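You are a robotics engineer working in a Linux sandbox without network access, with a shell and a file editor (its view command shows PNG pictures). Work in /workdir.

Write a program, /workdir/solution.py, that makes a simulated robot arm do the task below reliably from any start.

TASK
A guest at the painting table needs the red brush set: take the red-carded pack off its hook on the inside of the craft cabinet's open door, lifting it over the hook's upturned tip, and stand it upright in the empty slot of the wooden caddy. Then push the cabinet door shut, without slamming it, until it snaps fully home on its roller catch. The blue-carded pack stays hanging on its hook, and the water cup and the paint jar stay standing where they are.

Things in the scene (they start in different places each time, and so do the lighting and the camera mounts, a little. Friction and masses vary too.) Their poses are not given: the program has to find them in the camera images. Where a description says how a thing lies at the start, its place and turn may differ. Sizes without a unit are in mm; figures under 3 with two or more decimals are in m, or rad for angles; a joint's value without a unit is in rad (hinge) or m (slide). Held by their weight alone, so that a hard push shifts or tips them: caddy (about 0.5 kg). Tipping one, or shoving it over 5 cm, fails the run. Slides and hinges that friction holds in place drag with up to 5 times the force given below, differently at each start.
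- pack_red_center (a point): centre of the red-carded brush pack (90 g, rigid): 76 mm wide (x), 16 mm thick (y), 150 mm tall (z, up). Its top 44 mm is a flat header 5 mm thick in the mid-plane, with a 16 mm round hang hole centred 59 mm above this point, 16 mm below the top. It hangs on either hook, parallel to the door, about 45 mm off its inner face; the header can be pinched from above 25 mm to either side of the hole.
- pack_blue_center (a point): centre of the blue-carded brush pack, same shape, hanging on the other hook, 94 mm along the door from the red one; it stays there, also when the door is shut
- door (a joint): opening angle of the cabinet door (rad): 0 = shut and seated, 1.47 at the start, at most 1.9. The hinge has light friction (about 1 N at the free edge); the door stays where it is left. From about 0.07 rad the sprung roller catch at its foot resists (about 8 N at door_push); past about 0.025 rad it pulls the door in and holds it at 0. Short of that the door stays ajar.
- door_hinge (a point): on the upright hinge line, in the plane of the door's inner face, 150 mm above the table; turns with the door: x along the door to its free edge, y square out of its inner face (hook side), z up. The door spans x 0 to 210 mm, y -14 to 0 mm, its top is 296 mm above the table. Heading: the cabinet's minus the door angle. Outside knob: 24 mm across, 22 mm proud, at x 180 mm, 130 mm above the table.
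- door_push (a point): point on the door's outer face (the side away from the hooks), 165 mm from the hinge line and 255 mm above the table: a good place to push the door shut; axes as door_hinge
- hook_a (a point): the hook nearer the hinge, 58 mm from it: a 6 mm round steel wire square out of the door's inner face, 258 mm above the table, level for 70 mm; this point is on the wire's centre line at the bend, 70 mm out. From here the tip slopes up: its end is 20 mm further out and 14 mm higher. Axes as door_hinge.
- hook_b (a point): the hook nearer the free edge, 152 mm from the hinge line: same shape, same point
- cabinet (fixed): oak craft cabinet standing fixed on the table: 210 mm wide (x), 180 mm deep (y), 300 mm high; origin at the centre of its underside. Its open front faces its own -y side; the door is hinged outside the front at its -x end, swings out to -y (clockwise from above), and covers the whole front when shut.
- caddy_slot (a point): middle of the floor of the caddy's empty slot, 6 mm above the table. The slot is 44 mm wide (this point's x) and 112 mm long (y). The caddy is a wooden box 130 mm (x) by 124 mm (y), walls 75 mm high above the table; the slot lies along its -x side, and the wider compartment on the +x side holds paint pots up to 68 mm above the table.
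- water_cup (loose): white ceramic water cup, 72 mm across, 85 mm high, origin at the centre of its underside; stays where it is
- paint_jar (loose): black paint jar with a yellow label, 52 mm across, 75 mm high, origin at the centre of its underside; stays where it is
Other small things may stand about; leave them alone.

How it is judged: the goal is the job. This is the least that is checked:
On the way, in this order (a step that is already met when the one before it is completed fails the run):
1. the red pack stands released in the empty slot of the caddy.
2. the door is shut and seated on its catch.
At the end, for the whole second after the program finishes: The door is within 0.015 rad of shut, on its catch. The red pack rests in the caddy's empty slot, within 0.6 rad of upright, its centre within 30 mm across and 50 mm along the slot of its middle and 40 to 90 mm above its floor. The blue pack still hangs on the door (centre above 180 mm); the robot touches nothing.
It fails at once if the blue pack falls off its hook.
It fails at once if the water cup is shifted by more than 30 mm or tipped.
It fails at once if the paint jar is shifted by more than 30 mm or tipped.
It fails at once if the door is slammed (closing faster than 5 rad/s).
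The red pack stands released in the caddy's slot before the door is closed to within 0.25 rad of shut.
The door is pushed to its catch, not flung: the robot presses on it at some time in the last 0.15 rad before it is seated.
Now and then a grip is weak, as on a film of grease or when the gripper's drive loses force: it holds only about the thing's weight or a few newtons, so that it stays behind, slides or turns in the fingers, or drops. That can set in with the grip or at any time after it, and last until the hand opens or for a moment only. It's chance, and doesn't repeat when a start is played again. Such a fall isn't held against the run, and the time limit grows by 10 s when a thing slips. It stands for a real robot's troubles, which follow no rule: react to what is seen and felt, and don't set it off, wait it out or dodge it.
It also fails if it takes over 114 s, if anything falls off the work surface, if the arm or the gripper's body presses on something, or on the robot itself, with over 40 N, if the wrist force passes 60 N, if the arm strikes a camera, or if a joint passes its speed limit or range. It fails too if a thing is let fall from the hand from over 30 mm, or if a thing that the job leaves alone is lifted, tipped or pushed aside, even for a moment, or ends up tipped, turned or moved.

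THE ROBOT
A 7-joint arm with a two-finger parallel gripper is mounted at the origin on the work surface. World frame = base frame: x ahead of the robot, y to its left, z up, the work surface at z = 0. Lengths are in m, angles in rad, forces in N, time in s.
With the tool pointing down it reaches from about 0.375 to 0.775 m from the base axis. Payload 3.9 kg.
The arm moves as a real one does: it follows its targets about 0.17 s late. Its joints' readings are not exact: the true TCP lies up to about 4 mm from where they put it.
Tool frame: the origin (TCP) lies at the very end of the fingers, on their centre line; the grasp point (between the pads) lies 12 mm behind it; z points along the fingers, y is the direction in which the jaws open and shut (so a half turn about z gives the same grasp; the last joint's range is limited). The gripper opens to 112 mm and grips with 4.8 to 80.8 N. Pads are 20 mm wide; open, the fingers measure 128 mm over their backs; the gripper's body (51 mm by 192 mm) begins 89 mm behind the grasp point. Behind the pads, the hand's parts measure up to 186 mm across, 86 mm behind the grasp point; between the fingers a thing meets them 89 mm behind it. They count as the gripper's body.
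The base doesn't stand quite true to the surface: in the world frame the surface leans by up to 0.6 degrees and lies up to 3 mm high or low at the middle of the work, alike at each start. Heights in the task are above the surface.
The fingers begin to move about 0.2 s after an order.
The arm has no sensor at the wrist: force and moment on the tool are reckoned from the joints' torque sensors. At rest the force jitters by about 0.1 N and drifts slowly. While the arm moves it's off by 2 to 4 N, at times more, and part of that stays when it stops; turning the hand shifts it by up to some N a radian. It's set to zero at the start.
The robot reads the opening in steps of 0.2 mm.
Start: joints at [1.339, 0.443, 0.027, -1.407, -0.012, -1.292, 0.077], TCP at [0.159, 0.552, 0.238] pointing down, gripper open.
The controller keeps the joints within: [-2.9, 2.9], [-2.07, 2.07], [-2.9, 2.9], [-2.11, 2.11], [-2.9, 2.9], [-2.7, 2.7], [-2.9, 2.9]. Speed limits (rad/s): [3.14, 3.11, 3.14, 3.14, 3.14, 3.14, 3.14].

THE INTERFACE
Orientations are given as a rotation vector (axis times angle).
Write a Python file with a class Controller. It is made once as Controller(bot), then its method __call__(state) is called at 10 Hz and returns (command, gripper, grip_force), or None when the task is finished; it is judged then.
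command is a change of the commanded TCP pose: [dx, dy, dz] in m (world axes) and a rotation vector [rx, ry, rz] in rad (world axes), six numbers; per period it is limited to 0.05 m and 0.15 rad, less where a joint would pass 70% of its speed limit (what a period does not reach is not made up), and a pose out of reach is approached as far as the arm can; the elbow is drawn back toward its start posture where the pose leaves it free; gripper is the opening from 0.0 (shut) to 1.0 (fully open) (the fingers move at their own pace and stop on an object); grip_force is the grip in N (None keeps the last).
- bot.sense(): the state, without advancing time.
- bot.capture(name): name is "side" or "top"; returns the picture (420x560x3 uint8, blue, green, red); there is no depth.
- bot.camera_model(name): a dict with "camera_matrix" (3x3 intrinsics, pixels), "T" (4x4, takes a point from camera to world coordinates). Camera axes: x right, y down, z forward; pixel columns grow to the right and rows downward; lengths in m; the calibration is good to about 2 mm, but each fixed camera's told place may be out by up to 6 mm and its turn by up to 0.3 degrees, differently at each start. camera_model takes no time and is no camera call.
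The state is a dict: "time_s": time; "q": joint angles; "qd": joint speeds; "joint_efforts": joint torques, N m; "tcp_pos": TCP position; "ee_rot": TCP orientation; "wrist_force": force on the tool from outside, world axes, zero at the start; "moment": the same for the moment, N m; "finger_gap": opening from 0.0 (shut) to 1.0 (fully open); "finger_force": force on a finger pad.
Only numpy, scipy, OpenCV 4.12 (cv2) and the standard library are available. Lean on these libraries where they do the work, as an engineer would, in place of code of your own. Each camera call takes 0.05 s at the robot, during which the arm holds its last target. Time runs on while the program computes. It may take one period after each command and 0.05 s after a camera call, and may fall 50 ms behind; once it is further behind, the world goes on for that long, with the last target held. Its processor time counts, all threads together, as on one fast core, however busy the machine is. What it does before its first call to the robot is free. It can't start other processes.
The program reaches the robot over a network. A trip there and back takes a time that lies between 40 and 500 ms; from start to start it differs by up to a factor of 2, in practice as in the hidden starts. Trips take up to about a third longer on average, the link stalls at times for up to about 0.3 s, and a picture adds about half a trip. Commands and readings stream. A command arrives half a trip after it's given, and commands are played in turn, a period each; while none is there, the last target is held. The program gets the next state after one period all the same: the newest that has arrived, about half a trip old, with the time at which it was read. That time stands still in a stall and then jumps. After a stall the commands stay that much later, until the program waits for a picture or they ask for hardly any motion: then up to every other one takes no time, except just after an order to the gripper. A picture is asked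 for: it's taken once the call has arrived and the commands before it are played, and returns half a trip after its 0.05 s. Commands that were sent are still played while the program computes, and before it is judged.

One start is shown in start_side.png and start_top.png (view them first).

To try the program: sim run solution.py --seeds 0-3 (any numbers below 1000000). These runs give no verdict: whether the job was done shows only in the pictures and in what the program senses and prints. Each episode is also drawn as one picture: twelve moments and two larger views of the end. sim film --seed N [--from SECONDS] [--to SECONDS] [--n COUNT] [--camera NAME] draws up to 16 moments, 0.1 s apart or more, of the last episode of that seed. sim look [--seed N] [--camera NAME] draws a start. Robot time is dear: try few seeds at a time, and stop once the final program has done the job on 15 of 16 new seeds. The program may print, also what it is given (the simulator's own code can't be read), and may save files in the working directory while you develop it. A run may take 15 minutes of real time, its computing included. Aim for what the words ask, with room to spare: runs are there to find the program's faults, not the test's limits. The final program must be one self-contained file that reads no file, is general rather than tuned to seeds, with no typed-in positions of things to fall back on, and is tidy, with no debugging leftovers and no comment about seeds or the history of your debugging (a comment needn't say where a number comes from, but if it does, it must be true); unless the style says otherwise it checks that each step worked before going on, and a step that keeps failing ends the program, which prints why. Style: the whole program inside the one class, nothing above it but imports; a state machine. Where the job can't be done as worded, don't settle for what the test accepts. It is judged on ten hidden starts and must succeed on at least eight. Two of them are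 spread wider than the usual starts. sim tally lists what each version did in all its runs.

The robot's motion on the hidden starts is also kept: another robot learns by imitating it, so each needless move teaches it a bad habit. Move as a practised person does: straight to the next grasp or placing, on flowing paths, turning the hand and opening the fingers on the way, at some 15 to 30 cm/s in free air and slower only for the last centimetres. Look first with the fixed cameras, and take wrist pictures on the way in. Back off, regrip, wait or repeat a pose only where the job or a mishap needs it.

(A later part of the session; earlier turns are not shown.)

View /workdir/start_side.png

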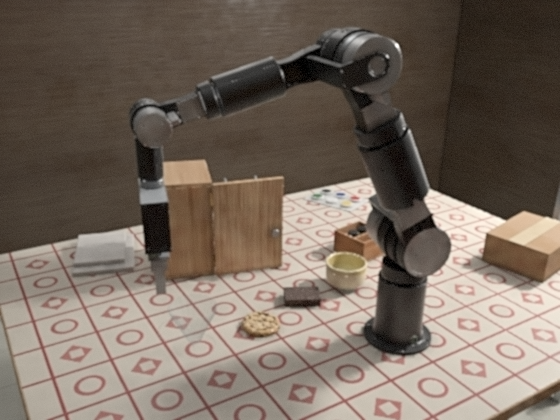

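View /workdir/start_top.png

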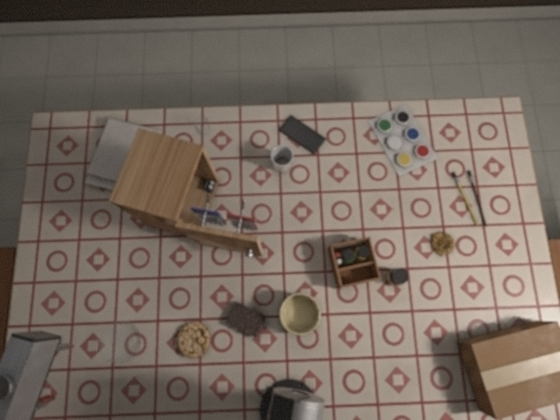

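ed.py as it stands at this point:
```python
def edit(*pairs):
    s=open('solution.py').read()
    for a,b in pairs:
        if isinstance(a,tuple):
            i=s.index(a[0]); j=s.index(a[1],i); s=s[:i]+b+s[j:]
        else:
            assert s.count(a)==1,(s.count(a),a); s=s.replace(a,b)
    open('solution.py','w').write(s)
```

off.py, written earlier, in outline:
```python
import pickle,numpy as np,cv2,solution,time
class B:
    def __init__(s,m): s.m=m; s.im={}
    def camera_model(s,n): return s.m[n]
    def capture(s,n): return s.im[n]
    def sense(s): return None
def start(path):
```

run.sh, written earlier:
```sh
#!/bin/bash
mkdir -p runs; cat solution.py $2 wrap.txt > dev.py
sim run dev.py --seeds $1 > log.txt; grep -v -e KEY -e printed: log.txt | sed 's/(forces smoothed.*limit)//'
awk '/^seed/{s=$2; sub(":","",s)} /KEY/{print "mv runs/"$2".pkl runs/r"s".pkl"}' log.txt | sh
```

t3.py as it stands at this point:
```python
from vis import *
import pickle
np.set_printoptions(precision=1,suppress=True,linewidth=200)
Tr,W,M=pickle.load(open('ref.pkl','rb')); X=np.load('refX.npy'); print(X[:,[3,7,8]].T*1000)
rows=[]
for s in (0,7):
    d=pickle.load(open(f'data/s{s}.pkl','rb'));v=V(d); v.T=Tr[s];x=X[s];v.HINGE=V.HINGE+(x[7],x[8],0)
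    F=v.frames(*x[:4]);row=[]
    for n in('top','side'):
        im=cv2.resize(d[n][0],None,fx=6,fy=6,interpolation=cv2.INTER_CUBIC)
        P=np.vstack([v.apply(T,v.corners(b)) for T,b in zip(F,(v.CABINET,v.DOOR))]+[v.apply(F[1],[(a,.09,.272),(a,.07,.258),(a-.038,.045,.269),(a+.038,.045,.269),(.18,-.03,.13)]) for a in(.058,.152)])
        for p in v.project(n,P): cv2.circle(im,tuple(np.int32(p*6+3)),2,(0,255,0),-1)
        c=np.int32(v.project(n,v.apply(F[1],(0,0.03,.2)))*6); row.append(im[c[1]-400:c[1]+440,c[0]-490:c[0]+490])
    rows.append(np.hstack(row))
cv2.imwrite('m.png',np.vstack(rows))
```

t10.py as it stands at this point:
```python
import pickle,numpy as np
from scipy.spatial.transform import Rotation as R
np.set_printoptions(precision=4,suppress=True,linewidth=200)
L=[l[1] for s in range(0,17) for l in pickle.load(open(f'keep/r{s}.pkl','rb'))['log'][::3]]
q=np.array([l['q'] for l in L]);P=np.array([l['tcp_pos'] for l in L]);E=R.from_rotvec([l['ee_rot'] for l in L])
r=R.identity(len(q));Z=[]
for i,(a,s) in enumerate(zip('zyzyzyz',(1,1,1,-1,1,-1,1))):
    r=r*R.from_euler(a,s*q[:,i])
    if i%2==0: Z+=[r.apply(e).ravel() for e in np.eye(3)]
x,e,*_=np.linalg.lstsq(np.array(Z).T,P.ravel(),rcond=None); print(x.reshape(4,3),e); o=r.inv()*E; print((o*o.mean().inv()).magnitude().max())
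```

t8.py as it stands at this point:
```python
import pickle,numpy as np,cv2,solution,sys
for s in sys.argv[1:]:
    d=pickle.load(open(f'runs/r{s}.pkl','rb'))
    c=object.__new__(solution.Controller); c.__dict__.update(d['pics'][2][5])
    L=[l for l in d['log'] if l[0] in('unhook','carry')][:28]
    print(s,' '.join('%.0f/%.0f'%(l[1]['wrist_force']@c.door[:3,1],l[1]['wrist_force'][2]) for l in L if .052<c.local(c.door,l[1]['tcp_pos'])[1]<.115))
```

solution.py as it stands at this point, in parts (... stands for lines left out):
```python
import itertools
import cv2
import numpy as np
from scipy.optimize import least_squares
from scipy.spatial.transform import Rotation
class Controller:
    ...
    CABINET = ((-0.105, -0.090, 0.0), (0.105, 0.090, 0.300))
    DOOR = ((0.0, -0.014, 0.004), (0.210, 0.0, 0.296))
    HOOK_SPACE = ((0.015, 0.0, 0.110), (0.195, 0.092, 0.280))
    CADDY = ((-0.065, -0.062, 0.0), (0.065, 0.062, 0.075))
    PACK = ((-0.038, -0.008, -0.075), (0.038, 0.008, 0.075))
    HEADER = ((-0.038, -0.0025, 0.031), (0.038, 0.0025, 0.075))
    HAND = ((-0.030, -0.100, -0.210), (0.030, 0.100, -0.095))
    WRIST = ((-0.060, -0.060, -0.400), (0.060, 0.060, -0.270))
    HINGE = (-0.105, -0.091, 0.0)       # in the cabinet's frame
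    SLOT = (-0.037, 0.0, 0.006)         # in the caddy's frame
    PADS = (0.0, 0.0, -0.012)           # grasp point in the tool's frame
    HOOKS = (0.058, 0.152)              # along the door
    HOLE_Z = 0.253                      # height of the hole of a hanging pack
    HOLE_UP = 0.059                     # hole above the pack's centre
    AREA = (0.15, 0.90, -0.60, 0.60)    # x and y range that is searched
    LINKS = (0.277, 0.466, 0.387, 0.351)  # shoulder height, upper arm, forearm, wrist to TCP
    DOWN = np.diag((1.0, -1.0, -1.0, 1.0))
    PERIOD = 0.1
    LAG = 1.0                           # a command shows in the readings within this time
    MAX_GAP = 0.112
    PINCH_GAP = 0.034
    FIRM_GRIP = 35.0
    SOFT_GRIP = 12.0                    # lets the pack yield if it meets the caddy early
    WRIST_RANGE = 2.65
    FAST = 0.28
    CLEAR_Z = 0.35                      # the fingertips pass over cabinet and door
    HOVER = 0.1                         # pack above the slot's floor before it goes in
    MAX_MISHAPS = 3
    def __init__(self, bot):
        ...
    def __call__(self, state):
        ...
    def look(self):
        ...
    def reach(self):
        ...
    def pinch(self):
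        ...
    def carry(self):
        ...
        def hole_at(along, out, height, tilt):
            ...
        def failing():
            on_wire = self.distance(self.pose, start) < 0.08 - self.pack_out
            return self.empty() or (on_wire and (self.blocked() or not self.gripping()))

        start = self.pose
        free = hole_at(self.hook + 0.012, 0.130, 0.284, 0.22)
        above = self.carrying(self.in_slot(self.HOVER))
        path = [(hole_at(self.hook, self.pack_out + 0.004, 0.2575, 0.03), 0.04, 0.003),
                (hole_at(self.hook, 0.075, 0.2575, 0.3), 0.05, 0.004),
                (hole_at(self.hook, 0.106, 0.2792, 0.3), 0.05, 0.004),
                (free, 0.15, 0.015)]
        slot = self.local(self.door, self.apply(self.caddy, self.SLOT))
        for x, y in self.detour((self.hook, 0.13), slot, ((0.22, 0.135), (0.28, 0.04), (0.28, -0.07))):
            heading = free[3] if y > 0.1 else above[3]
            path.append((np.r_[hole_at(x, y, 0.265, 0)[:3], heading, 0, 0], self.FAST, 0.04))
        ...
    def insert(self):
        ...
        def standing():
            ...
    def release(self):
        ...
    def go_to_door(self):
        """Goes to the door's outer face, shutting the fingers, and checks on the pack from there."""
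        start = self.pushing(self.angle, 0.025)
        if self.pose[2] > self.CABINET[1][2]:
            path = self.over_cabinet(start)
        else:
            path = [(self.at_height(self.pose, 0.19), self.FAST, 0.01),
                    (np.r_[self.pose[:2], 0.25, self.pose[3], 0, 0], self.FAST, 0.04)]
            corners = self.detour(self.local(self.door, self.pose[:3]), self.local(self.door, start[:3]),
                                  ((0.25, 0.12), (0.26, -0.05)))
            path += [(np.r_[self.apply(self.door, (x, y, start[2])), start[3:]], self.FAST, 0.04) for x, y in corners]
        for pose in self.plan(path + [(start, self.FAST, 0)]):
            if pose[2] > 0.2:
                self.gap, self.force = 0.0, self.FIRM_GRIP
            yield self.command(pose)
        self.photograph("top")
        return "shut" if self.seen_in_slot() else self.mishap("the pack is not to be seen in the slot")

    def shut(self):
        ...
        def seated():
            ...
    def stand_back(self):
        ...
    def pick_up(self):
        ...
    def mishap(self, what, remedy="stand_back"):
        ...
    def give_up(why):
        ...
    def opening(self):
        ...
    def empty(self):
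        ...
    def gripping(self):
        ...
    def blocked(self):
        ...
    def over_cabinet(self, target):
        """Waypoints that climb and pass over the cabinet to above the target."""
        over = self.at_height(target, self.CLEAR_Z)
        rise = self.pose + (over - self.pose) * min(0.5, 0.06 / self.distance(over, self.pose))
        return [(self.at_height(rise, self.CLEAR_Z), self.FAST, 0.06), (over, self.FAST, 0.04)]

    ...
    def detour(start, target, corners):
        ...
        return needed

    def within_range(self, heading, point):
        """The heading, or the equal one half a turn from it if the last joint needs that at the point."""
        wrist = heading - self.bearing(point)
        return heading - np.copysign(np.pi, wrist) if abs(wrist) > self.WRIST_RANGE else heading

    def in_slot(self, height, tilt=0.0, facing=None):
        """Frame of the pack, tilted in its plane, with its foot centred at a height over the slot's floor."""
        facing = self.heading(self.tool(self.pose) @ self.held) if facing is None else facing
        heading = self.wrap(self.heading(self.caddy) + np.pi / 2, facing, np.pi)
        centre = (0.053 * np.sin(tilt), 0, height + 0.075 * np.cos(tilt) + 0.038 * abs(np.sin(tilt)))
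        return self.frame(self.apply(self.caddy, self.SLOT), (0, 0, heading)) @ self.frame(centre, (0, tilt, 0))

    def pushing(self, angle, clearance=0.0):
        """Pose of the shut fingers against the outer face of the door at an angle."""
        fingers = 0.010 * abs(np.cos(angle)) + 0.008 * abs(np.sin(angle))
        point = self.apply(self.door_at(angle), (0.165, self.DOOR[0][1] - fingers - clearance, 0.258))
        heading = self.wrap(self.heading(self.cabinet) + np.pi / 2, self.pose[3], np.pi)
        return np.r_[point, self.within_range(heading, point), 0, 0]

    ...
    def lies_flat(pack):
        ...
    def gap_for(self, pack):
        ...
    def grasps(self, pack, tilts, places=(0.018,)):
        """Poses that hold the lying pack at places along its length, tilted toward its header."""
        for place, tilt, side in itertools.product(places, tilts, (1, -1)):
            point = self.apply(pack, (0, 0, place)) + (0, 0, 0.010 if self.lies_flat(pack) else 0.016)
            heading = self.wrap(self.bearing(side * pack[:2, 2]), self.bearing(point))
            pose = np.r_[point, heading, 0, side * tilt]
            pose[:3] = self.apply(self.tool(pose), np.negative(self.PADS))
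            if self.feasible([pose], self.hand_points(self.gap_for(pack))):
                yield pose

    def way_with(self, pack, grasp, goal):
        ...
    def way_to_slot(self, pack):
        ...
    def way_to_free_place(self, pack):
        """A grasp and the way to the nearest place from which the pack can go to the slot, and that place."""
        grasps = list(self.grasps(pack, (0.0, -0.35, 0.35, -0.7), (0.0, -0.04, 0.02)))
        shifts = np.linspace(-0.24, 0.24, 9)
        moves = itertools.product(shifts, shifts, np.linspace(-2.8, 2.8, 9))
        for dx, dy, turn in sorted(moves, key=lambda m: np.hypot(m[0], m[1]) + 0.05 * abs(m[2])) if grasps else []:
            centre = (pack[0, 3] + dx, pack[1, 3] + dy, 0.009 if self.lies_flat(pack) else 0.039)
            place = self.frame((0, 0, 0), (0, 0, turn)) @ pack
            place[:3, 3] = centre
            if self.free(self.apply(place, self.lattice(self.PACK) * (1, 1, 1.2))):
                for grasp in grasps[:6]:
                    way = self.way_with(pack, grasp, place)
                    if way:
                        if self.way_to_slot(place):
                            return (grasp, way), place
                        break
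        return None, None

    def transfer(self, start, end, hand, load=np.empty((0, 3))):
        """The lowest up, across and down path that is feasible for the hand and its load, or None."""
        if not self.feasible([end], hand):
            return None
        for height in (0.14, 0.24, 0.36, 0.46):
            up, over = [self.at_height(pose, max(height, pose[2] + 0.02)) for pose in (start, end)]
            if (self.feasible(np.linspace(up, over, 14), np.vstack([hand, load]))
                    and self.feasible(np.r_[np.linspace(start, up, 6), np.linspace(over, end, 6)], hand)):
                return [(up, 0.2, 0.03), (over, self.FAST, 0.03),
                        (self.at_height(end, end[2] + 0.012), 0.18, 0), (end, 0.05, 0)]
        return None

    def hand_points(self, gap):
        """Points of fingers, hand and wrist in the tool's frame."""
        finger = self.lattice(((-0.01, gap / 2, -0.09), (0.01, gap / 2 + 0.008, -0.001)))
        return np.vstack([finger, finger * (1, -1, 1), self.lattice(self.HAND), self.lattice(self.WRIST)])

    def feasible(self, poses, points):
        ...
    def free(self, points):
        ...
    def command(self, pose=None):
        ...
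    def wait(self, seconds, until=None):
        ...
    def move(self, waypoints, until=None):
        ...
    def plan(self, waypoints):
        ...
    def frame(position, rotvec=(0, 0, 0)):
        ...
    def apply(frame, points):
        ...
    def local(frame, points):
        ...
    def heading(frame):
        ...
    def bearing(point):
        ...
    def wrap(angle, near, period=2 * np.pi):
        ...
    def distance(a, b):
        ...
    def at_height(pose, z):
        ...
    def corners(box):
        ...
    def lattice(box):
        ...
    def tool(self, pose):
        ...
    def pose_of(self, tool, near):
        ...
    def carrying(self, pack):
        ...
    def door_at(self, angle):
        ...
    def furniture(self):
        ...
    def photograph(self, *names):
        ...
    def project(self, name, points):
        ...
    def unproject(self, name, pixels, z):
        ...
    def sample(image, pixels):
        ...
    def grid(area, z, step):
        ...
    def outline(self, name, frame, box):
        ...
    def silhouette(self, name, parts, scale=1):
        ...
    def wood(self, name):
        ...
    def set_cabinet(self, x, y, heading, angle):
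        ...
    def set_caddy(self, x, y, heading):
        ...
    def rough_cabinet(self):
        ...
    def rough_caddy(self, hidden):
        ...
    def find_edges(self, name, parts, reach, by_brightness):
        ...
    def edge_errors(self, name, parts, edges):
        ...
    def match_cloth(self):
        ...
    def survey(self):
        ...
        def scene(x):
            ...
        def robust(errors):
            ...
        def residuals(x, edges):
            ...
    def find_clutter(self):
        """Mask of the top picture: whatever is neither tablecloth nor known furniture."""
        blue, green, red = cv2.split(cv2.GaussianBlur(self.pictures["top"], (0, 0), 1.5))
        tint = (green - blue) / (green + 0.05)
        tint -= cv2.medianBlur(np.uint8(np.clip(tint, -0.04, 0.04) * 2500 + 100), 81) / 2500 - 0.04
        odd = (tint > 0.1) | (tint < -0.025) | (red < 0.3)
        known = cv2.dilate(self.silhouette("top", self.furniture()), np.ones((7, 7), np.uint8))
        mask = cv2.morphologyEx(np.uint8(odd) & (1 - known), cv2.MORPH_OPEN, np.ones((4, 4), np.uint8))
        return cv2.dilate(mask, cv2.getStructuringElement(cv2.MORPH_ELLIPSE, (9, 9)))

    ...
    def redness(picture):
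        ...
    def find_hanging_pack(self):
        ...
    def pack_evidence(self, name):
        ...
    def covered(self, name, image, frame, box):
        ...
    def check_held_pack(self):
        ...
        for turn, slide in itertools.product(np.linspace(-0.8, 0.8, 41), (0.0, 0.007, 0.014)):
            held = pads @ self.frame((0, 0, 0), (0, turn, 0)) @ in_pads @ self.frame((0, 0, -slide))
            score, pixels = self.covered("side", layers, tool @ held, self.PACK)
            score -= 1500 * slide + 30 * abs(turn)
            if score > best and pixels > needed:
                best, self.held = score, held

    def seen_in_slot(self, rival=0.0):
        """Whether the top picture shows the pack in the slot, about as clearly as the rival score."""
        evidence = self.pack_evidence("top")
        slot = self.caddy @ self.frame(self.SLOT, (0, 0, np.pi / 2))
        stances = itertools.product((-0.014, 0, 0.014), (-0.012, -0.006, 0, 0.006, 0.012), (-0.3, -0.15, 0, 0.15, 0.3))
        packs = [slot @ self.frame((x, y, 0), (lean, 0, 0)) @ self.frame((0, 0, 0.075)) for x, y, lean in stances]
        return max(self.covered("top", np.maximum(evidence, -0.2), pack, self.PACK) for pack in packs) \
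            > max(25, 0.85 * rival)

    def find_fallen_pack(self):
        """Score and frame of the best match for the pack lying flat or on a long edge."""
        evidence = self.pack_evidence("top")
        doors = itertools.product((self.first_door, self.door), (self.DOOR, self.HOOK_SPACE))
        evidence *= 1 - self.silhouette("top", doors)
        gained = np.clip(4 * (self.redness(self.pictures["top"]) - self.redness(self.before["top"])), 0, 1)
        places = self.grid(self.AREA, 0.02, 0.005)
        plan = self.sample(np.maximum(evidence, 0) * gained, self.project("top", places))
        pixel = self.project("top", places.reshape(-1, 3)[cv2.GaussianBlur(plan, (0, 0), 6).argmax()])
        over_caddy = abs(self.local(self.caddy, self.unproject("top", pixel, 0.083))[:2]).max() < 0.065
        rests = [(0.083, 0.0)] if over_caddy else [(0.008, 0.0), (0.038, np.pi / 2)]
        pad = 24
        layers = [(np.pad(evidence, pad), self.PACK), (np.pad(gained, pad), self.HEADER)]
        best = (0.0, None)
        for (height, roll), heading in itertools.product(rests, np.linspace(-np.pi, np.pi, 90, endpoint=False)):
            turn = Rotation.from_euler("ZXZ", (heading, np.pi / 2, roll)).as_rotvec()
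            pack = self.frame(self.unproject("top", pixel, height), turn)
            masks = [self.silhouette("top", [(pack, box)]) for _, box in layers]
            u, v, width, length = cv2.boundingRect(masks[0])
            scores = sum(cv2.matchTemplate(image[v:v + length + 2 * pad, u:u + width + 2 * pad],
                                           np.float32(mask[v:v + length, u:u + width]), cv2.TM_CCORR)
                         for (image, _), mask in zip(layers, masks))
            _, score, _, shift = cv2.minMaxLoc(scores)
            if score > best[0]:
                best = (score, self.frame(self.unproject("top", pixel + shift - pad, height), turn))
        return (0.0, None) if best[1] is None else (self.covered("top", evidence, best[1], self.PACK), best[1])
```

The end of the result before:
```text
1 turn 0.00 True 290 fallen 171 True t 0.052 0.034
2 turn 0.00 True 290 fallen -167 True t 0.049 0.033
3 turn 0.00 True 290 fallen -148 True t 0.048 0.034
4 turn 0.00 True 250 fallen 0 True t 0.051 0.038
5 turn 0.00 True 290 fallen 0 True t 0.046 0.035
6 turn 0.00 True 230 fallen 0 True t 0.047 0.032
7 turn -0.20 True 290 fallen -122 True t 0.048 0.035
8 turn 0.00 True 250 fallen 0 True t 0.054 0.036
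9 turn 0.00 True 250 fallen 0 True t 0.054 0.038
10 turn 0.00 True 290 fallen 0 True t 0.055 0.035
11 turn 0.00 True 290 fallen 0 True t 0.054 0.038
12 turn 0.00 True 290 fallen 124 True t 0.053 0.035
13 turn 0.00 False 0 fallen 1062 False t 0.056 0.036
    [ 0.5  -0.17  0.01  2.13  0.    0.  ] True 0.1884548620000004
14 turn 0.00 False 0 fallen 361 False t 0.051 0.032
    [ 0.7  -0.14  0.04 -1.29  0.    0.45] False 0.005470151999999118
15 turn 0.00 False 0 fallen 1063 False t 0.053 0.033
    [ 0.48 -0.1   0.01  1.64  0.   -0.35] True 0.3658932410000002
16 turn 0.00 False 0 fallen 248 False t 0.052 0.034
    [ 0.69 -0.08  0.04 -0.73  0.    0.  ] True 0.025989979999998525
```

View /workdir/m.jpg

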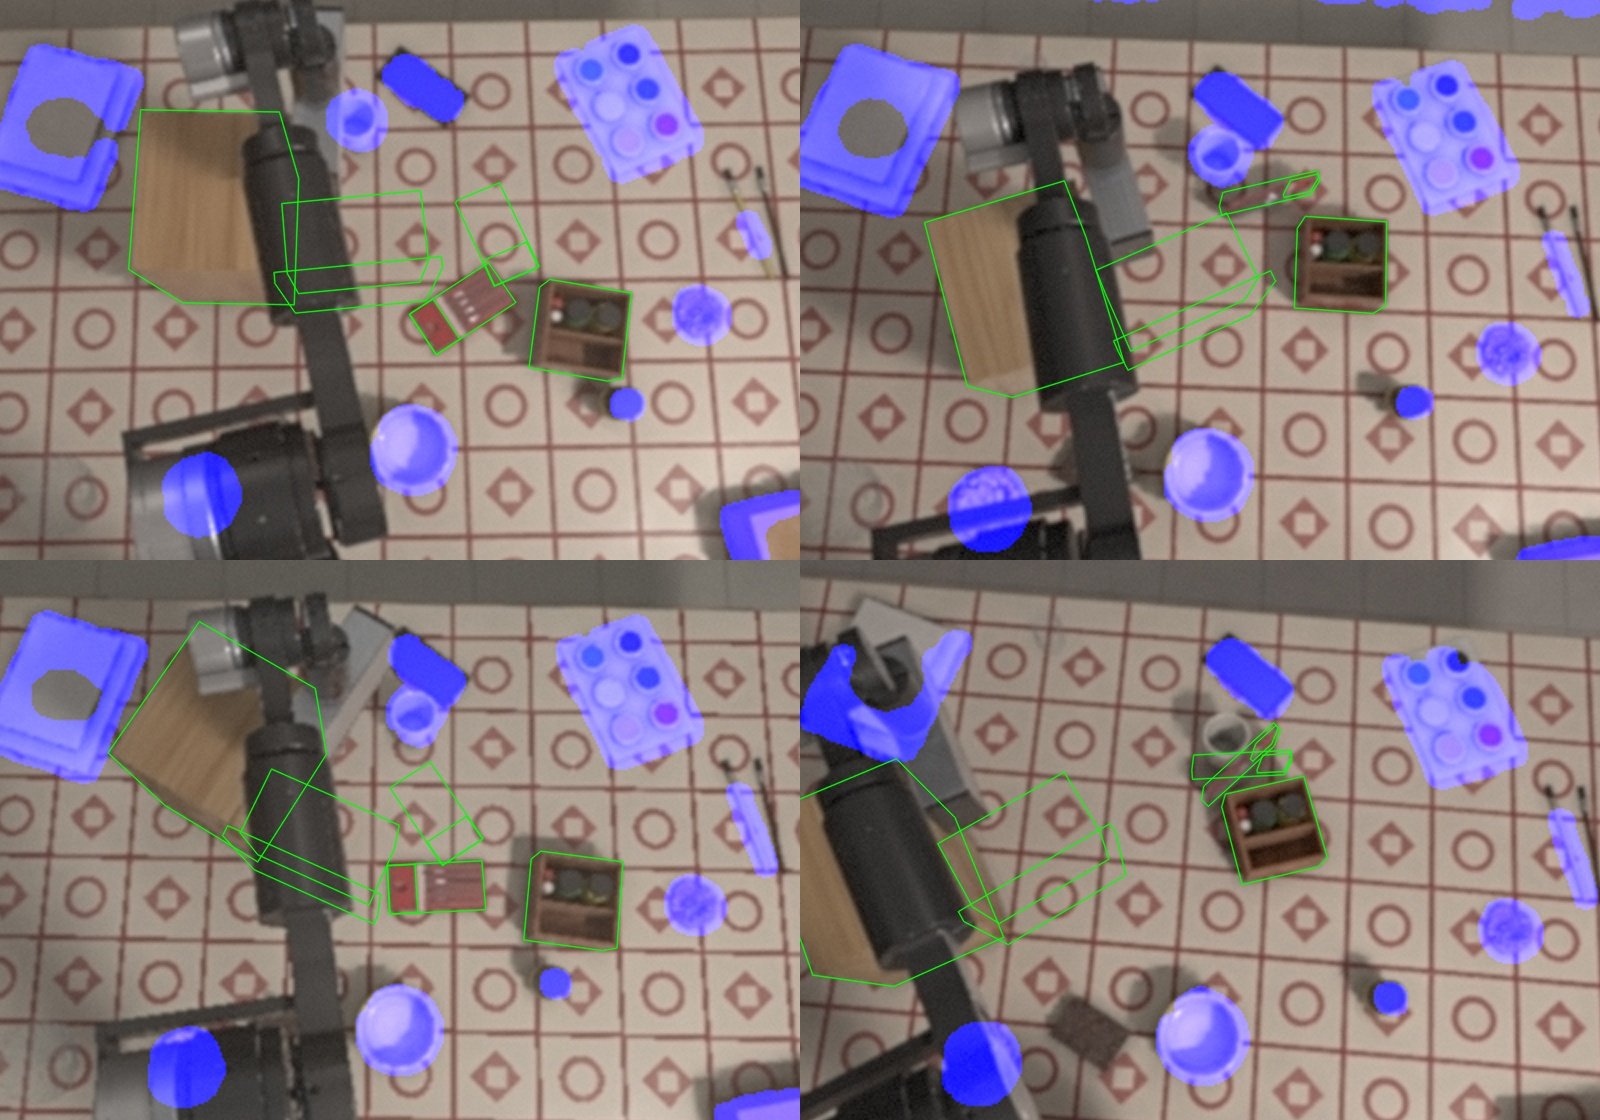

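```bash
cd /workdir; python3 - <<'E'
from ed import edit
edit((("        tint = (green - blue) / (green + 0.05)\n","        known ="),'''        cool = (blue - red) / (green + 0.05)
        cloth = cv2.dilate(np.uint8(np.clip(cool, -0.04, 0.04) * 2500 + 100), np.ones((5, 5), np.uint8))
        cool -= cv2.medianBlur(cloth, 101) / 2500 - 0.04
        odd = (green - blue > 0.13 * green) | (cool > 0.025) | (red < 0.3)
'''),
("""        return "shut" if self.seen_in_slot() else self.mishap("the pack is not to be seen in the slot")""",
"""        if not self.seen_in_slot(rival=self.find_fallen_pack()[0]):
            return self.mishap("the pack is not to be seen in the slot")
        return "shut\""""),
("rival=0.0)","rival)"),
(("        return max(self.covered(\"top\", np.max","    def find_fallen"),'''        return max(self.covered("top", evidence, pack, self.PACK) for pack in packs) > max(50, 0.75 * rival)

'''),
('''        evidence = self.pack_evidence("top")
        slot =''','''        evidence = np.maximum(self.pack_evidence("top"), -0.2)
        slot ='''))
E
cat > t11.py <<'E'
from off import *
ims=[]
for s in range(30):
    d=pickle.load(open(f'data/s{s}.pkl','rb')); b=B({n:d[n+'_m'] for n in('top','side')}); b.im={n:d[n][0] for n in b.m}
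    c=solution.Controller(b); c(d['st']); c(d['st']); im=b.im['top'].copy(); im[c.clutter>0,0]=255; ims.append(im[100:340,220:480]); assert c.state=='reach'
cv2.imwrite('m.jpg',np.vstack([np.hstack(ims[i:i+6]) for i in range(0,30,6)]))
for s in range(1,13):
    d,b,c=start(f'keep/r{s}.pkl'); b.im['top']=d['pics'][4][3]; c.photograph('top'); t=time.process_time(); r=c.find_fallen_pack()[0]; print(s,round(r),c.seen_in_slot(r),round(time.process_time()-t,2),end=' | ')
E
OMP_NUM_THREADS=1 OPENBLAS_NUM_THREADS=1 python3 t11.py
cat > h_drop.txt <<'E'

_C0=Controller
class Controller(_C0):
    _n=0
    def command(s,pose=None):
        d,g,f=_C0.command(s,pose)
        if s.state=='carry' or s._n>0:
            s._n+=1
            if 0<s._n-15-int(s._key)%12<5: g=0.0053/.112
        return d,g,f
E
echo; bash run.sh 13-15 h_drop.txt
```

View /workdir/m.jpg

```text
1 189 True 0.12 | 2 -152 True 0.12 | 3 -168 True 0.12 | 4 0 True 0.12 | 5 0 True 0.12 | 6 0 True 0.12 | 7 -139 True 0.11 | 8 0 True 0.11 | 9 0 True 0.12 | 10 0 True 0.12 | 11 0 True 0.11 | 12 130 True 0.11 | 
seed 13: ran (16.3 s, 0.62 s of it while the program computed)
  peaks : {'wrist_N': 3.49, 'joint_speed': 0.25}
    Trying again: the pack slipped or caught on the way.
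    Giving up: there is no free way to the fallen pack.
    look@0.0 reach@1.4 pinch@5.0 carry@6.0 stand_back@8.7 look@13.1 end@14.6
seed 14: ran (15.97 s, 0.66 s of it while the program computed)
  peaks : {'wrist_N': 2.14, 'joint_speed': 0.32}
    Trying again: the pack slipped or caught on the way.
    Giving up: the red pack fell where the hand has no room to take it.
    look@0.0 reach@1.4 pinch@4.9 carry@5.9 stand_back@8.5 look@12.9 end@14.3
seed 15: ran (36.56 s, 0.88 s of it while the program computed)
  peaks : {'wrist_N': 20.45, 'joint_speed': 0.43}
    Trying again: the pack slipped or caught on the way.
    look@0.0 reach@1.3 pinch@4.7 carry@5.7 stand_back@8.9 look@13.6 pick_up@15.1 insert@24.2 release@26.3 go_to_door@26.8 shut@29.6 end@35.0
seed 13 drawn, picture: /workdir/pics/film_51_13.png
seed 14 drawn, picture: /workdir/pics/film_51_14.png
seed 15 drawn, picture: /workdir/pics/film_51_15.png
3 run
```

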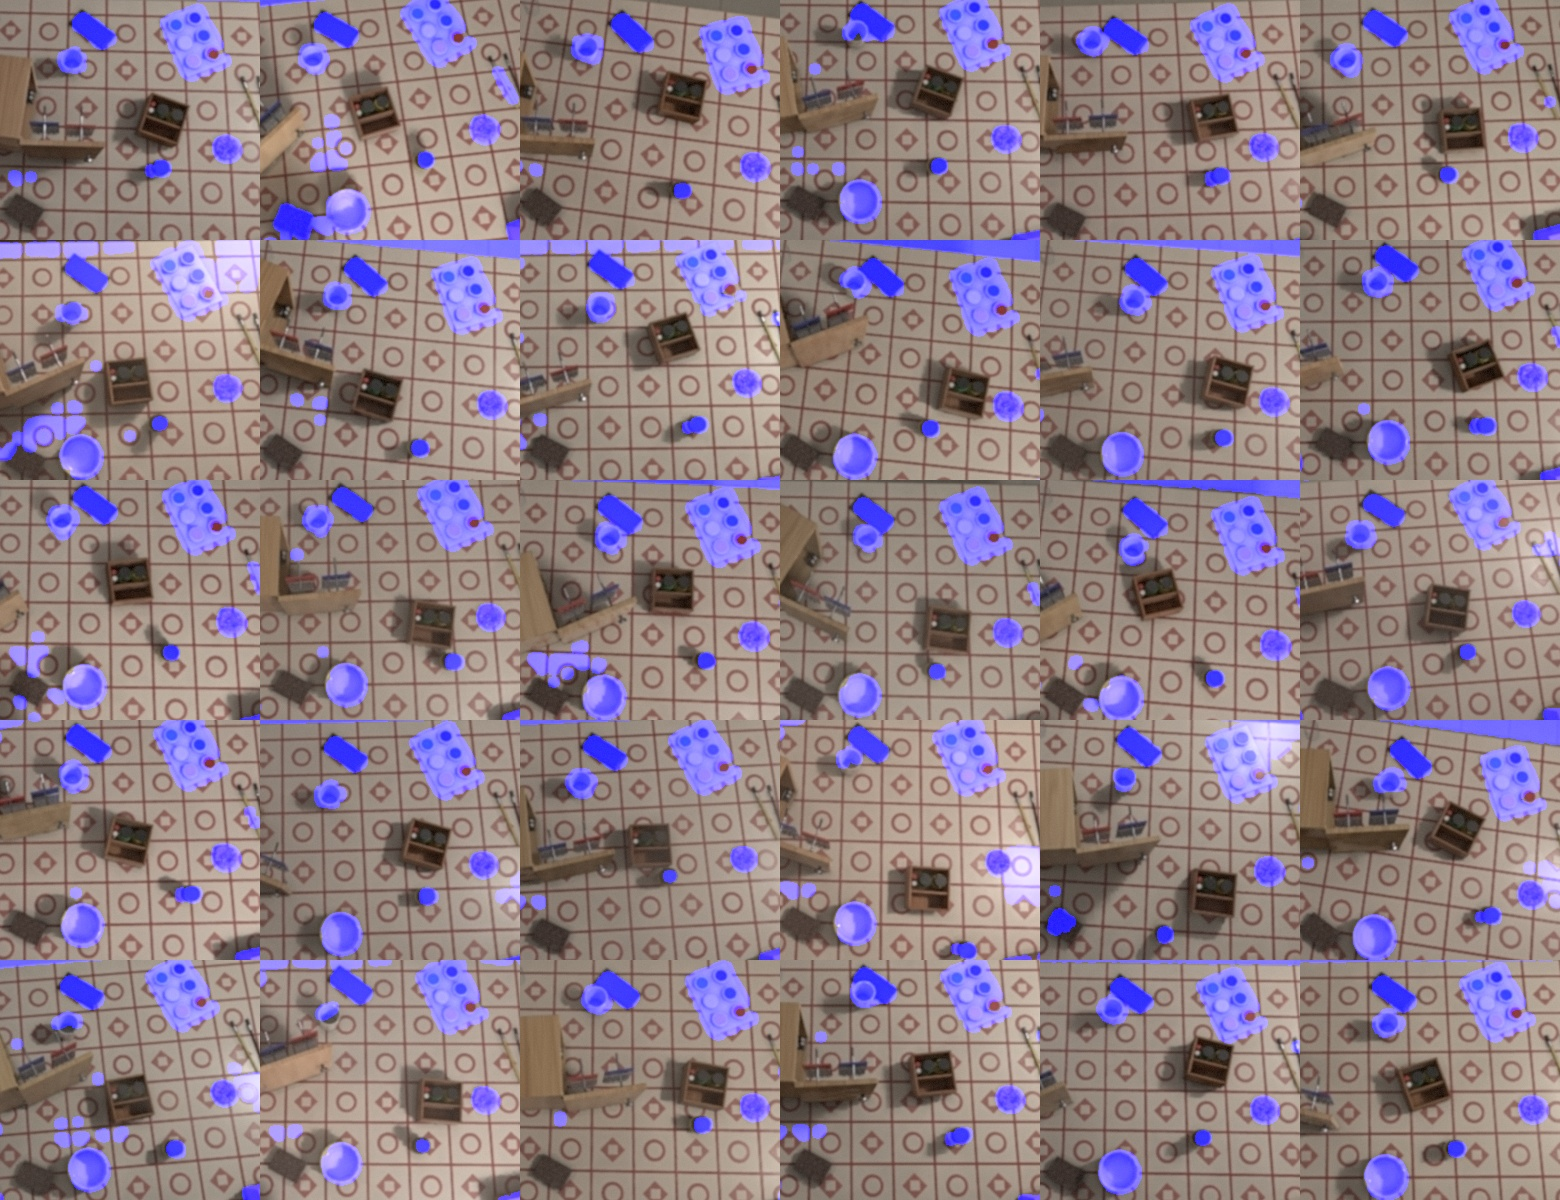

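```bash
cd /workdir; python3 - <<'E'
from ed import edit
edit(("        odd = (green - blue > 0.13 * green) | (cool > 0.025) | (red < 0.3)\n",
"        dark = (red < 0.3) | (cv2.dilate(green, np.ones((9, 9), np.uint8)) < 0.38)\n        odd = (green - blue > 0.2 * green) | (cool > 0.025) | dark\n"),
(("        for height in (0.14, 0.24","    def hand_points"),'''        for height, bulge in itertools.product((0.14, 0.24, 0.36, 0.46), (1.0, 1.2, 1.4, 0.85)):
            up, over = [self.at_height(pose, max(height, pose[2] + 0.02)) for pose in (start, end)]
            middle = (up + over) / 2 * (bulge, bulge, 1, 1, 1, 1)
            across = np.r_[np.linspace(up, middle, 9), np.linspace(middle, over, 9)]
            upright = np.r_[np.linspace(start, up, 6), np.linspace(over, end, 6)]
            if self.feasible(across, np.vstack([hand, load])) and self.feasible(upright, hand):
                return [(up, 0.2, 0.03), (middle, self.FAST, 0.08), (over, self.FAST, 0.03),
                        (self.at_height(end, end[2] + 0.012), 0.18, 0), (end, 0.05, 0)]
        return None

'''))
E
cat > t12.py <<'E'
from off import *
import sys
ims=[]
for s in sys.argv[1:]:
    d,b,c=start(f'runs/r{s}.pkl'); P=[p for p in d['pics'] if p[1]=='look'][-2:]
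    b.im={p[0]:p[3] for p in P}; c.pose=P[0][5]['pose']; c.photograph('top','side'); c.survey(); sc,F=c.find_fallen_pack()
    print(s,'score',sc,'angle',c.angle,'hang',c.find_hanging_pack(),c.pack_out,'slot',c.seen_in_slot(sc)); parts=[]
    if F is not None:
      w=c.way_to_slot(F); pl=None
      if w is None: w,pl=c.way_to_free_place(F)
      print('   ',F[:3,3],w and w[0].round(2),pl is not None,w and c.transfer(c.pose,w[0],c.hand_points(c.gap_for(F))) is not None)
      parts=[(F,c.PACK),(F,c.HEADER)]+([(pl,c.PACK),(pl,c.HEADER)] if pl is not None else [])
    ims.append(draw(c,'top',b.im['top'],parts+c.furniture()[1:2])[200:660,360:900])
ims+=[ims[0]*0]*(-len(ims)%3)
cv2.imwrite('m.jpg',np.vstack([np.hstack(ims[i:i+3]) for i in range(0,len(ims),3)]))
E
python3 t12.py 13 14 15; sim film --seed 15 --from 17 --to 36 --n 12; python3 -c "
import cv2,glob,os; cv2.imwrite('f.jpg',cv2.imread(max(glob.glob('pics/*'),key=os.path.getmtime)))"
```

View /workdir/m.jpg

View /workdir/f.jpg

```text
13 score 770.527 angle 1.4579174419521568 hang False 0.016 slot False
    [ 0.67914697 -0.07552982  0.008     ] [ 0.68 -0.08  0.01  1.57  0.   -0.8 ] False False
14 score 855.5228 angle 1.4486609175931402 hang False 0.061 slot False
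    [ 0.68328746 -0.05957406  0.008     ] None False None
15 score 288.7517 angle 1.441657681149926 hang False 0.016 slot False
    [ 0.47758454 -0.19529646  0.038     ] [ 0.47 -0.2   0.05 -2.41  0.    0.8 ] False True
picture: /workdir/pics/part_0_15.png
```

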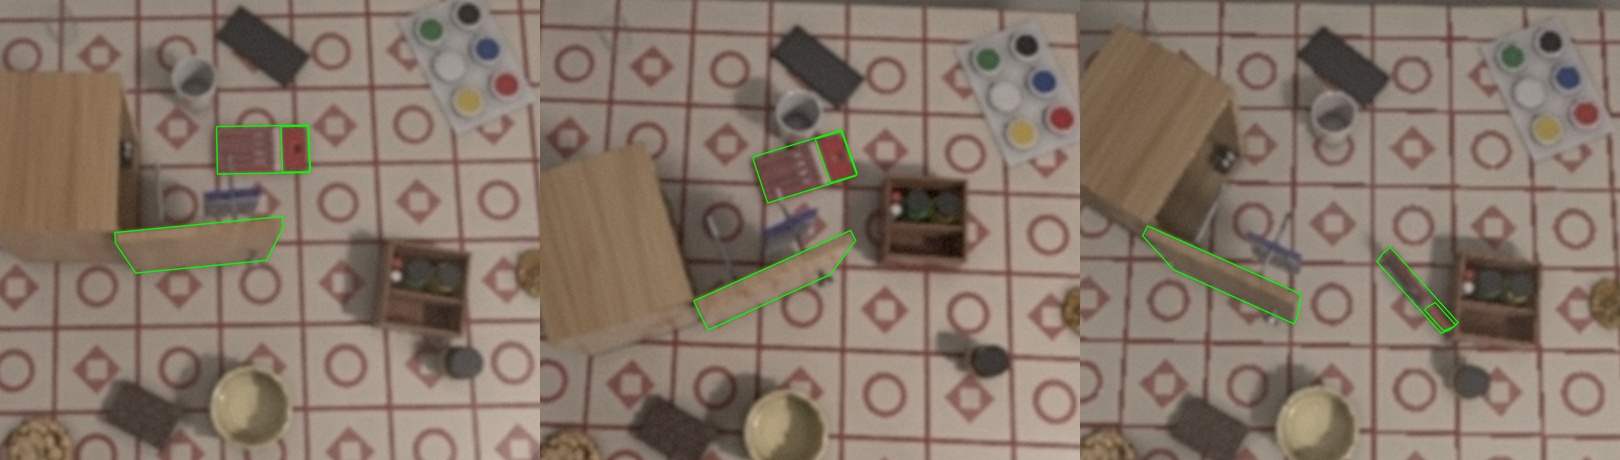

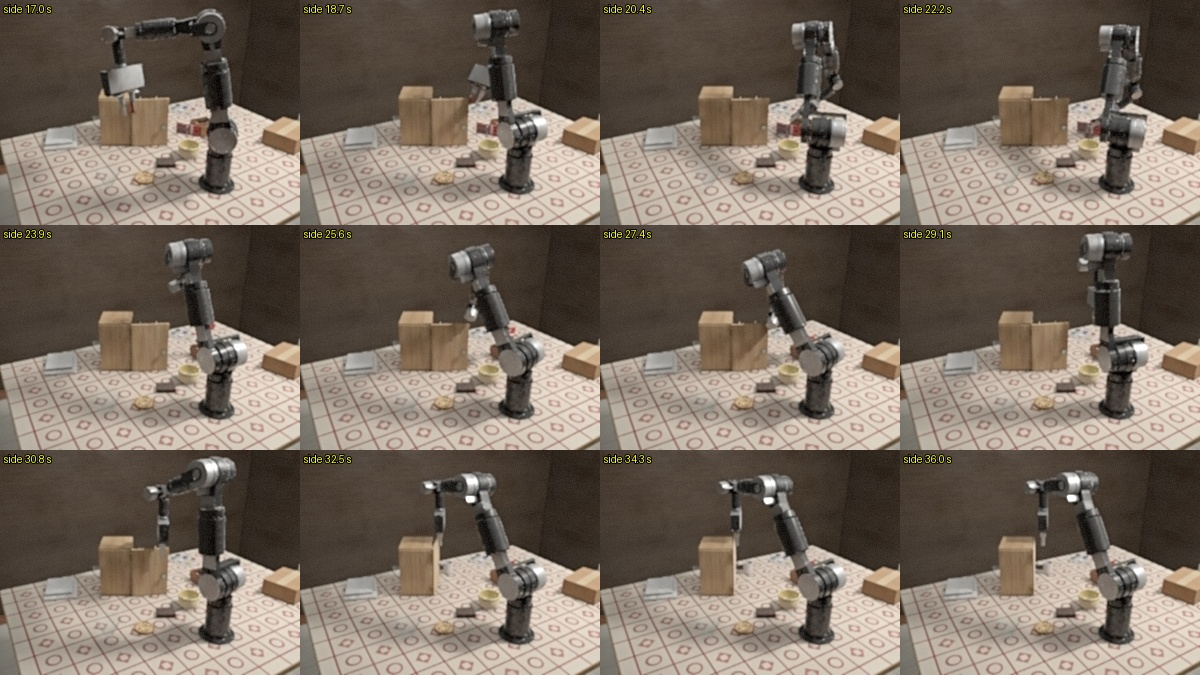

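```bash
cd /workdir; python3 - <<'E'
from ed import edit
edit(("        for height, bulge in itertools.product((0.14, 0.24, 0.36, 0.46), (1.0, 1.2, 1.4, 0.85)):","        for height, share, bulge in itertools.product((0.14, 0.24, 0.36, 0.46), (0.5, 0.9), (1.0, 1.25, 0.88)):"),
("            middle = (up + over) / 2 * (bulge, bulge, 1, 1, 1, 1)\n","            middle = self.at_height(up + share * (over - up), max(up[2], over[2]))\n            middle[:2] *= bulge\n"),
("            point = self.apply(pack, (0, 0, place)) + (0, 0, 0.010 if self.lies_flat(pack) else 0.016)\n",
"""            tips = 0.012 * np.cos(tilt) + 0.010 * abs(np.sin(tilt))     # lowest point below the pads' middle
            point = self.apply(pack, (0, 0, place)) + (0, 0, tips - 0.0045 if self.lies_flat(pack) else 0.016)
"""),
("(0.0, -0.04, 0.02)","(0.0, -0.045, 0.055)"),
("    def in_slot(",'''    def extended(self, pose):
        """The pose, with the wrist leaning toward the base if the arm would otherwise be at full stretch."""
        shoulder, _, _, tool = self.LINKS
        excess = np.linalg.norm(self.apply(self.tool(pose), (0, 0, -tool)) - (0, 0, shoulder)) - 0.8
        axis = np.array((pose[1], -pose[0], 0)) / np.hypot(*pose[:2])
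        leaning = self.frame((0, 0, 0), axis * np.clip(1.15 * excess / tool, 0, 0.45)) @ self.tool(pose)
        return np.r_[pose[:3], self.pose_of(leaning, pose[3])[3:]]

    def in_slot('''),
("        return np.r_[point, self.within_range(heading, point), 0, 0]","        return self.extended(np.r_[point, self.within_range(heading, point), 0, 0])"),
("path.append((np.r_[hole_at(x, y, 0.265, 0)[:3], heading, 0, 0], self.FAST","path.append((self.extended(np.r_[hole_at(x, y, 0.265, 0)[:3], heading, 0, 0]), self.FAST"),
("        over = self.at_height(target, self.CLEAR_Z)\n","        over = self.extended(self.at_height(target, self.CLEAR_Z))\n"),
)
E
cat > dry.py <<'E'
# offline sweep: nominal path for random, wider-than-seen layouts with an ideal arm
from off import *
from scipy.spatial.transform import Rotation as R
d=pickle.load(open('keep/r1.pkl','rb')); rng=np.random.default_rng(0)
def dist(c,P,fr,bx):
    q=c.local(fr,P); return np.linalg.norm(np.maximum(np.maximum(np.array(bx[0])-q,q-bx[1]),0),axis=1).min()
def dense(b): return np.stack(np.meshgrid(*[np.linspace(l,h,int((h-l)/.012)+2) for l,h in zip(*b)]),-1).reshape(-1,3)
out={}
for k in range(150):
    c=solution.Controller(B(d['m'])); c.home=c.pose=d['log'][0][2]
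    cab=(rng.uniform(.43,.69),rng.uniform(.16,.45),rng.uniform(-.6,.6),1.46); cad=(rng.uniform(.37,.68),rng.uniform(-.38,-.12),rng.uniform(-.5,.5))
    c.set_cabinet(*cab); c.set_caddy(*cad); c.hook=c.HOOKS[k%2]; c.pack_out=.045
    if np.hypot(*c.local(c.door,c.apply(c.caddy,c.lattice(c.CADDY)))[:,:2].T).min()<.24: continue
    c.check_held_pack=lambda:None; c.photograph=lambda *a:None; c.seen_in_slot=lambda rival:True; c.find_fallen_pack=lambda:(0,None)
    c.state,c.steps='reach',c.reach(); other=c.HOOKS[1-k%2]
    while c.state not in('stand_back','end'):
        hold=c.gap==0 and c.state in('pinch','carry','insert','release')
        ff=35 if hold else 10*(c.state=='shut' and (c.pose-c.pushing(0))[:3]@c.cabinet[:3,1]>0)
        r=c(dict(tcp_pos=c.pose[:3],finger_gap=(.005 if hold else c.gap)/.112,finger_force=ff,wrist_force=np.array([0,0,10.*(c.pose[2]<.126)])))
        if r is None: break
        T=c.tool(c.pose); m={'-span':-np.linalg.norm(c.apply(T,(0,0,-.351))-(0,0,.277)),'-q7':-abs(c.pose[3]-c.bearing(c.pose)),'-step':-np.linalg.norm(r[0][:3]),'-rot':-np.linalg.norm(r[0][3:])}; m['span']=-m['-span']
        P=c.hand_points(.005 if hold else (.112 if c.state=='reach' and c.pose[2]<.27 and c.pose[1]>.5 else c.gap))
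        if c.state in('carry','insert'): P=np.vstack([P,c.apply(c.held,dense(c.PACK))])
        P=c.apply(T,P); m['cab']=dist(c,P,c.cabinet,c.CABINET)
        if c.state!='shut':
            m['door']=dist(c,P,c.door,c.DOOR); m['blue']=dist(c,P,c.door,((other-.038,.037,.119),(other+.038,.053,.269))); m['wire']=dist(c,P,c.door,((other-.003,0,.255),(other+.003,.092,.275)))
        for n,v in m.items(): out.setdefault((n,c.state),{}).setdefault((cab[:3],cad,k%2),[]).append(v)
    assert c.state=='end'
for key in sorted(out):
    if key[1] in('pinch','release'): continue
    v=sorted((min(a),k) for k,a in out[key].items()); print(key,len(v),'min %.3f p5 %.3f'%(v[0][0],v[len(v)//20][0]),np.round(v[0][1][0],2),np.round(v[0][1][1],2),v[0][1][2])
E
export OMP_NUM_THREADS=1 OPENBLAS_NUM_THREADS=1; python3 t12.py 13 14 15; python3 dry.py
```

```text
13 score 770.527 angle 1.4579174419521568 hang False 0.016 slot False
    [ 0.67914697 -0.07552982  0.008     ] [ 0.68 -0.08  0.01  1.57  0.   -0.8 ] False True
14 score 855.5228 angle 1.4486609175931402 hang False 0.061 slot False
    [ 0.68328746 -0.05957406  0.008     ] None False None
15 score 288.7517 angle 1.441657681149926 hang False 0.016 slot False
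    [ 0.47758454 -0.19529646  0.038     ] [ 0.47 -0.2   0.05 -2.41  0.    0.8 ] False True
('-q7', 'carry') 141 min -2.602 p5 -2.536 [0.56 0.44 0.33] [ 0.47 -0.31  0.36] 1
('-q7', 'go_to_door') 141 min -2.602 p5 -2.536 [0.56 0.44 0.33] [ 0.47 -0.31  0.36] 1
('-q7', 'insert') 141 min -2.602 p5 -2.536 [0.56 0.44 0.33] [ 0.47 -0.31  0.36] 1
('-q7', 'reach') 141 min -2.293 p5 -2.098 [0.58 0.22 0.57] [ 0.4  -0.26 -0.11] 1
('-q7', 'shut') 141 min -2.320 p5 -2.152 [0.57 0.19 0.58] [ 0.55 -0.38  0.27] 0
('-rot', 'carry') 141 min -0.102 p5 -0.100 [0.45 0.4  0.34] [ 0.44 -0.15 -0.44] 0
('-rot', 'go_to_door') 141 min -0.099 p5 -0.078 [0.63 0.29 0.58] [ 0.5  -0.16 -0.49] 0
('-rot', 'insert') 141 min -0.000 p5 -0.000 [0.43 0.37 0.21] [ 0.57 -0.2   0.09] 0
('-rot', 'reach') 141 min -0.100 p5 -0.048 [ 0.62  0.19 -0.09] [ 0.49 -0.33  0.44] 0
('-rot', 'shut') 141 min -0.045 p5 -0.035 [0.68 0.37 0.49] [ 0.66 -0.17 -0.38] 1
('-span', 'carry') 141 min -0.848 p5 -0.799 [0.68 0.37 0.49] [ 0.66 -0.17 -0.38] 1
('-span', 'go_to_door') 141 min -0.797 p5 -0.767 [ 0.45  0.16 -0.21] [ 0.68 -0.31  0.33] 1
('-span', 'insert') 141 min -0.795 p5 -0.762 [ 0.45  0.16 -0.21] [ 0.68 -0.31  0.33] 1
('-span', 'reach') 141 min -0.848 p5 -0.793 [0.68 0.37 0.49] [ 0.66 -0.17 -0.38] 1
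('-span', 'shut') 141 min -0.811 p5 -0.805 [0.59 0.27 0.6 ] [ 0.67 -0.2   0.15] 0
('-step', 'carry') 141 min -0.028 p5 -0.028 [ 0.57  0.4  -0.02] [ 0.52 -0.31 -0.34] 0
('-step', 'go_to_door') 141 min -0.028 p5 -0.028 [ 0.66  0.31 -0.19] [ 0.68 -0.3  -0.32] 0
('-step', 'insert') 141 min -0.016 p5 -0.016 [0.44 0.45 0.38] [ 0.41 -0.16 -0.24] 0
('-step', 'reach') 141 min -0.028 p5 -0.028 [ 0.67  0.38 -0.01] [ 0.63 -0.38  0.17] 1
('-step', 'shut') 141 min -0.018 p5 -0.018 [0.65 0.38 0.23] [ 0.65 -0.17 -0.32] 1
('blue', 'carry') 141 min 0.018 p5 0.018 [ 0.67  0.44 -0.58] [ 0.64 -0.12  0.46] 1
('blue', 'go_to_door') 141 min 0.054 p5 0.076 [ 0.43  0.3  -0.38] [ 0.67 -0.15  0.46] 0
('blue', 'insert') 141 min 0.111 p5 0.161 [ 0.51  0.27 -0.01] [ 0.52 -0.17 -0.33] 0
('blue', 'reach') 141 min 0.022 p5 0.022 [0.58 0.33 0.55] [ 0.39 -0.25  0.24] 0
('cab', 'carry') 141 min 0.004 p5 0.004 [ 0.69  0.39 -0.02] [ 0.5  -0.15 -0.41] 0
('cab', 'go_to_door') 141 min 0.150 p5 0.150 [ 0.5   0.43 -0.57] [ 0.43 -0.32  0.23] 1
('cab', 'insert') 141 min 0.241 p5 0.294 [ 0.47  0.16 -0.08] [ 0.61 -0.22 -0.18] 1
('cab', 'reach') 141 min 0.049 p5 0.050 [0.65 0.28 0.58] [ 0.67 -0.25  0.25] 0
('cab', 'shut') 141 min 0.013 p5 0.014 [0.65 0.28 0.58] [ 0.67 -0.25  0.25] 0
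('door', 'carry') 141 min 0.003 p5 0.016 [0.68 0.37 0.49] [ 0.66 -0.17 -0.38] 1
('door', 'go_to_door') 141 min 0.025 p5 0.025 [0.67 0.3  0.44] [ 0.59 -0.3   0.27] 1
('door', 'insert') 141 min 0.081 p5 0.119 [0.45 0.18 0.44] [ 0.57 -0.25 -0.34] 1
('door', 'reach') 141 min 0.020 p5 0.020 [0.68 0.37 0.49] [ 0.66 -0.17 -0.38] 1
('span', 'carry') 141 min 0.377 p5 0.444 [ 0.43  0.27 -0.51] [ 0.57 -0.31  0.2 ] 1
('span', 'go_to_door') 141 min 0.370 p5 0.418 [ 0.43  0.27 -0.51] [ 0.57 -0.31  0.2 ] 1
('span', 'insert') 141 min 0.434 p5 0.459 [0.63 0.31 0.51] [ 0.39 -0.16 -0.43] 1
('span', 'reach') 141 min 0.416 p5 0.484 [ 0.43  0.27 -0.51] [ 0.57 -0.31  0.2 ] 1
('span', 'shut') 141 min 0.397 p5 0.444 [ 0.43  0.27 -0.51] [ 0.57 -0.31  0.2 ] 1
('wire', 'carry') 141 min 0.026 p5 0.029 [0.68 0.2  0.44] [ 0.39 -0.28 -0.07] 0
('wire', 'go_to_door') 141 min 0.039 p5 0.039 [0.67 0.28 0.38] [ 0.65 -0.32 -0.47] 0
('wire', 'insert') 141 min 0.146 p5 0.181 [ 0.51  0.27 -0.01] [ 0.52 -0.17 -0.33] 0
('wire', 'reach') 141 min 0.055 p5 0.055 [0.58 0.33 0.55] [ 0.39 -0.25  0.24] 0
```

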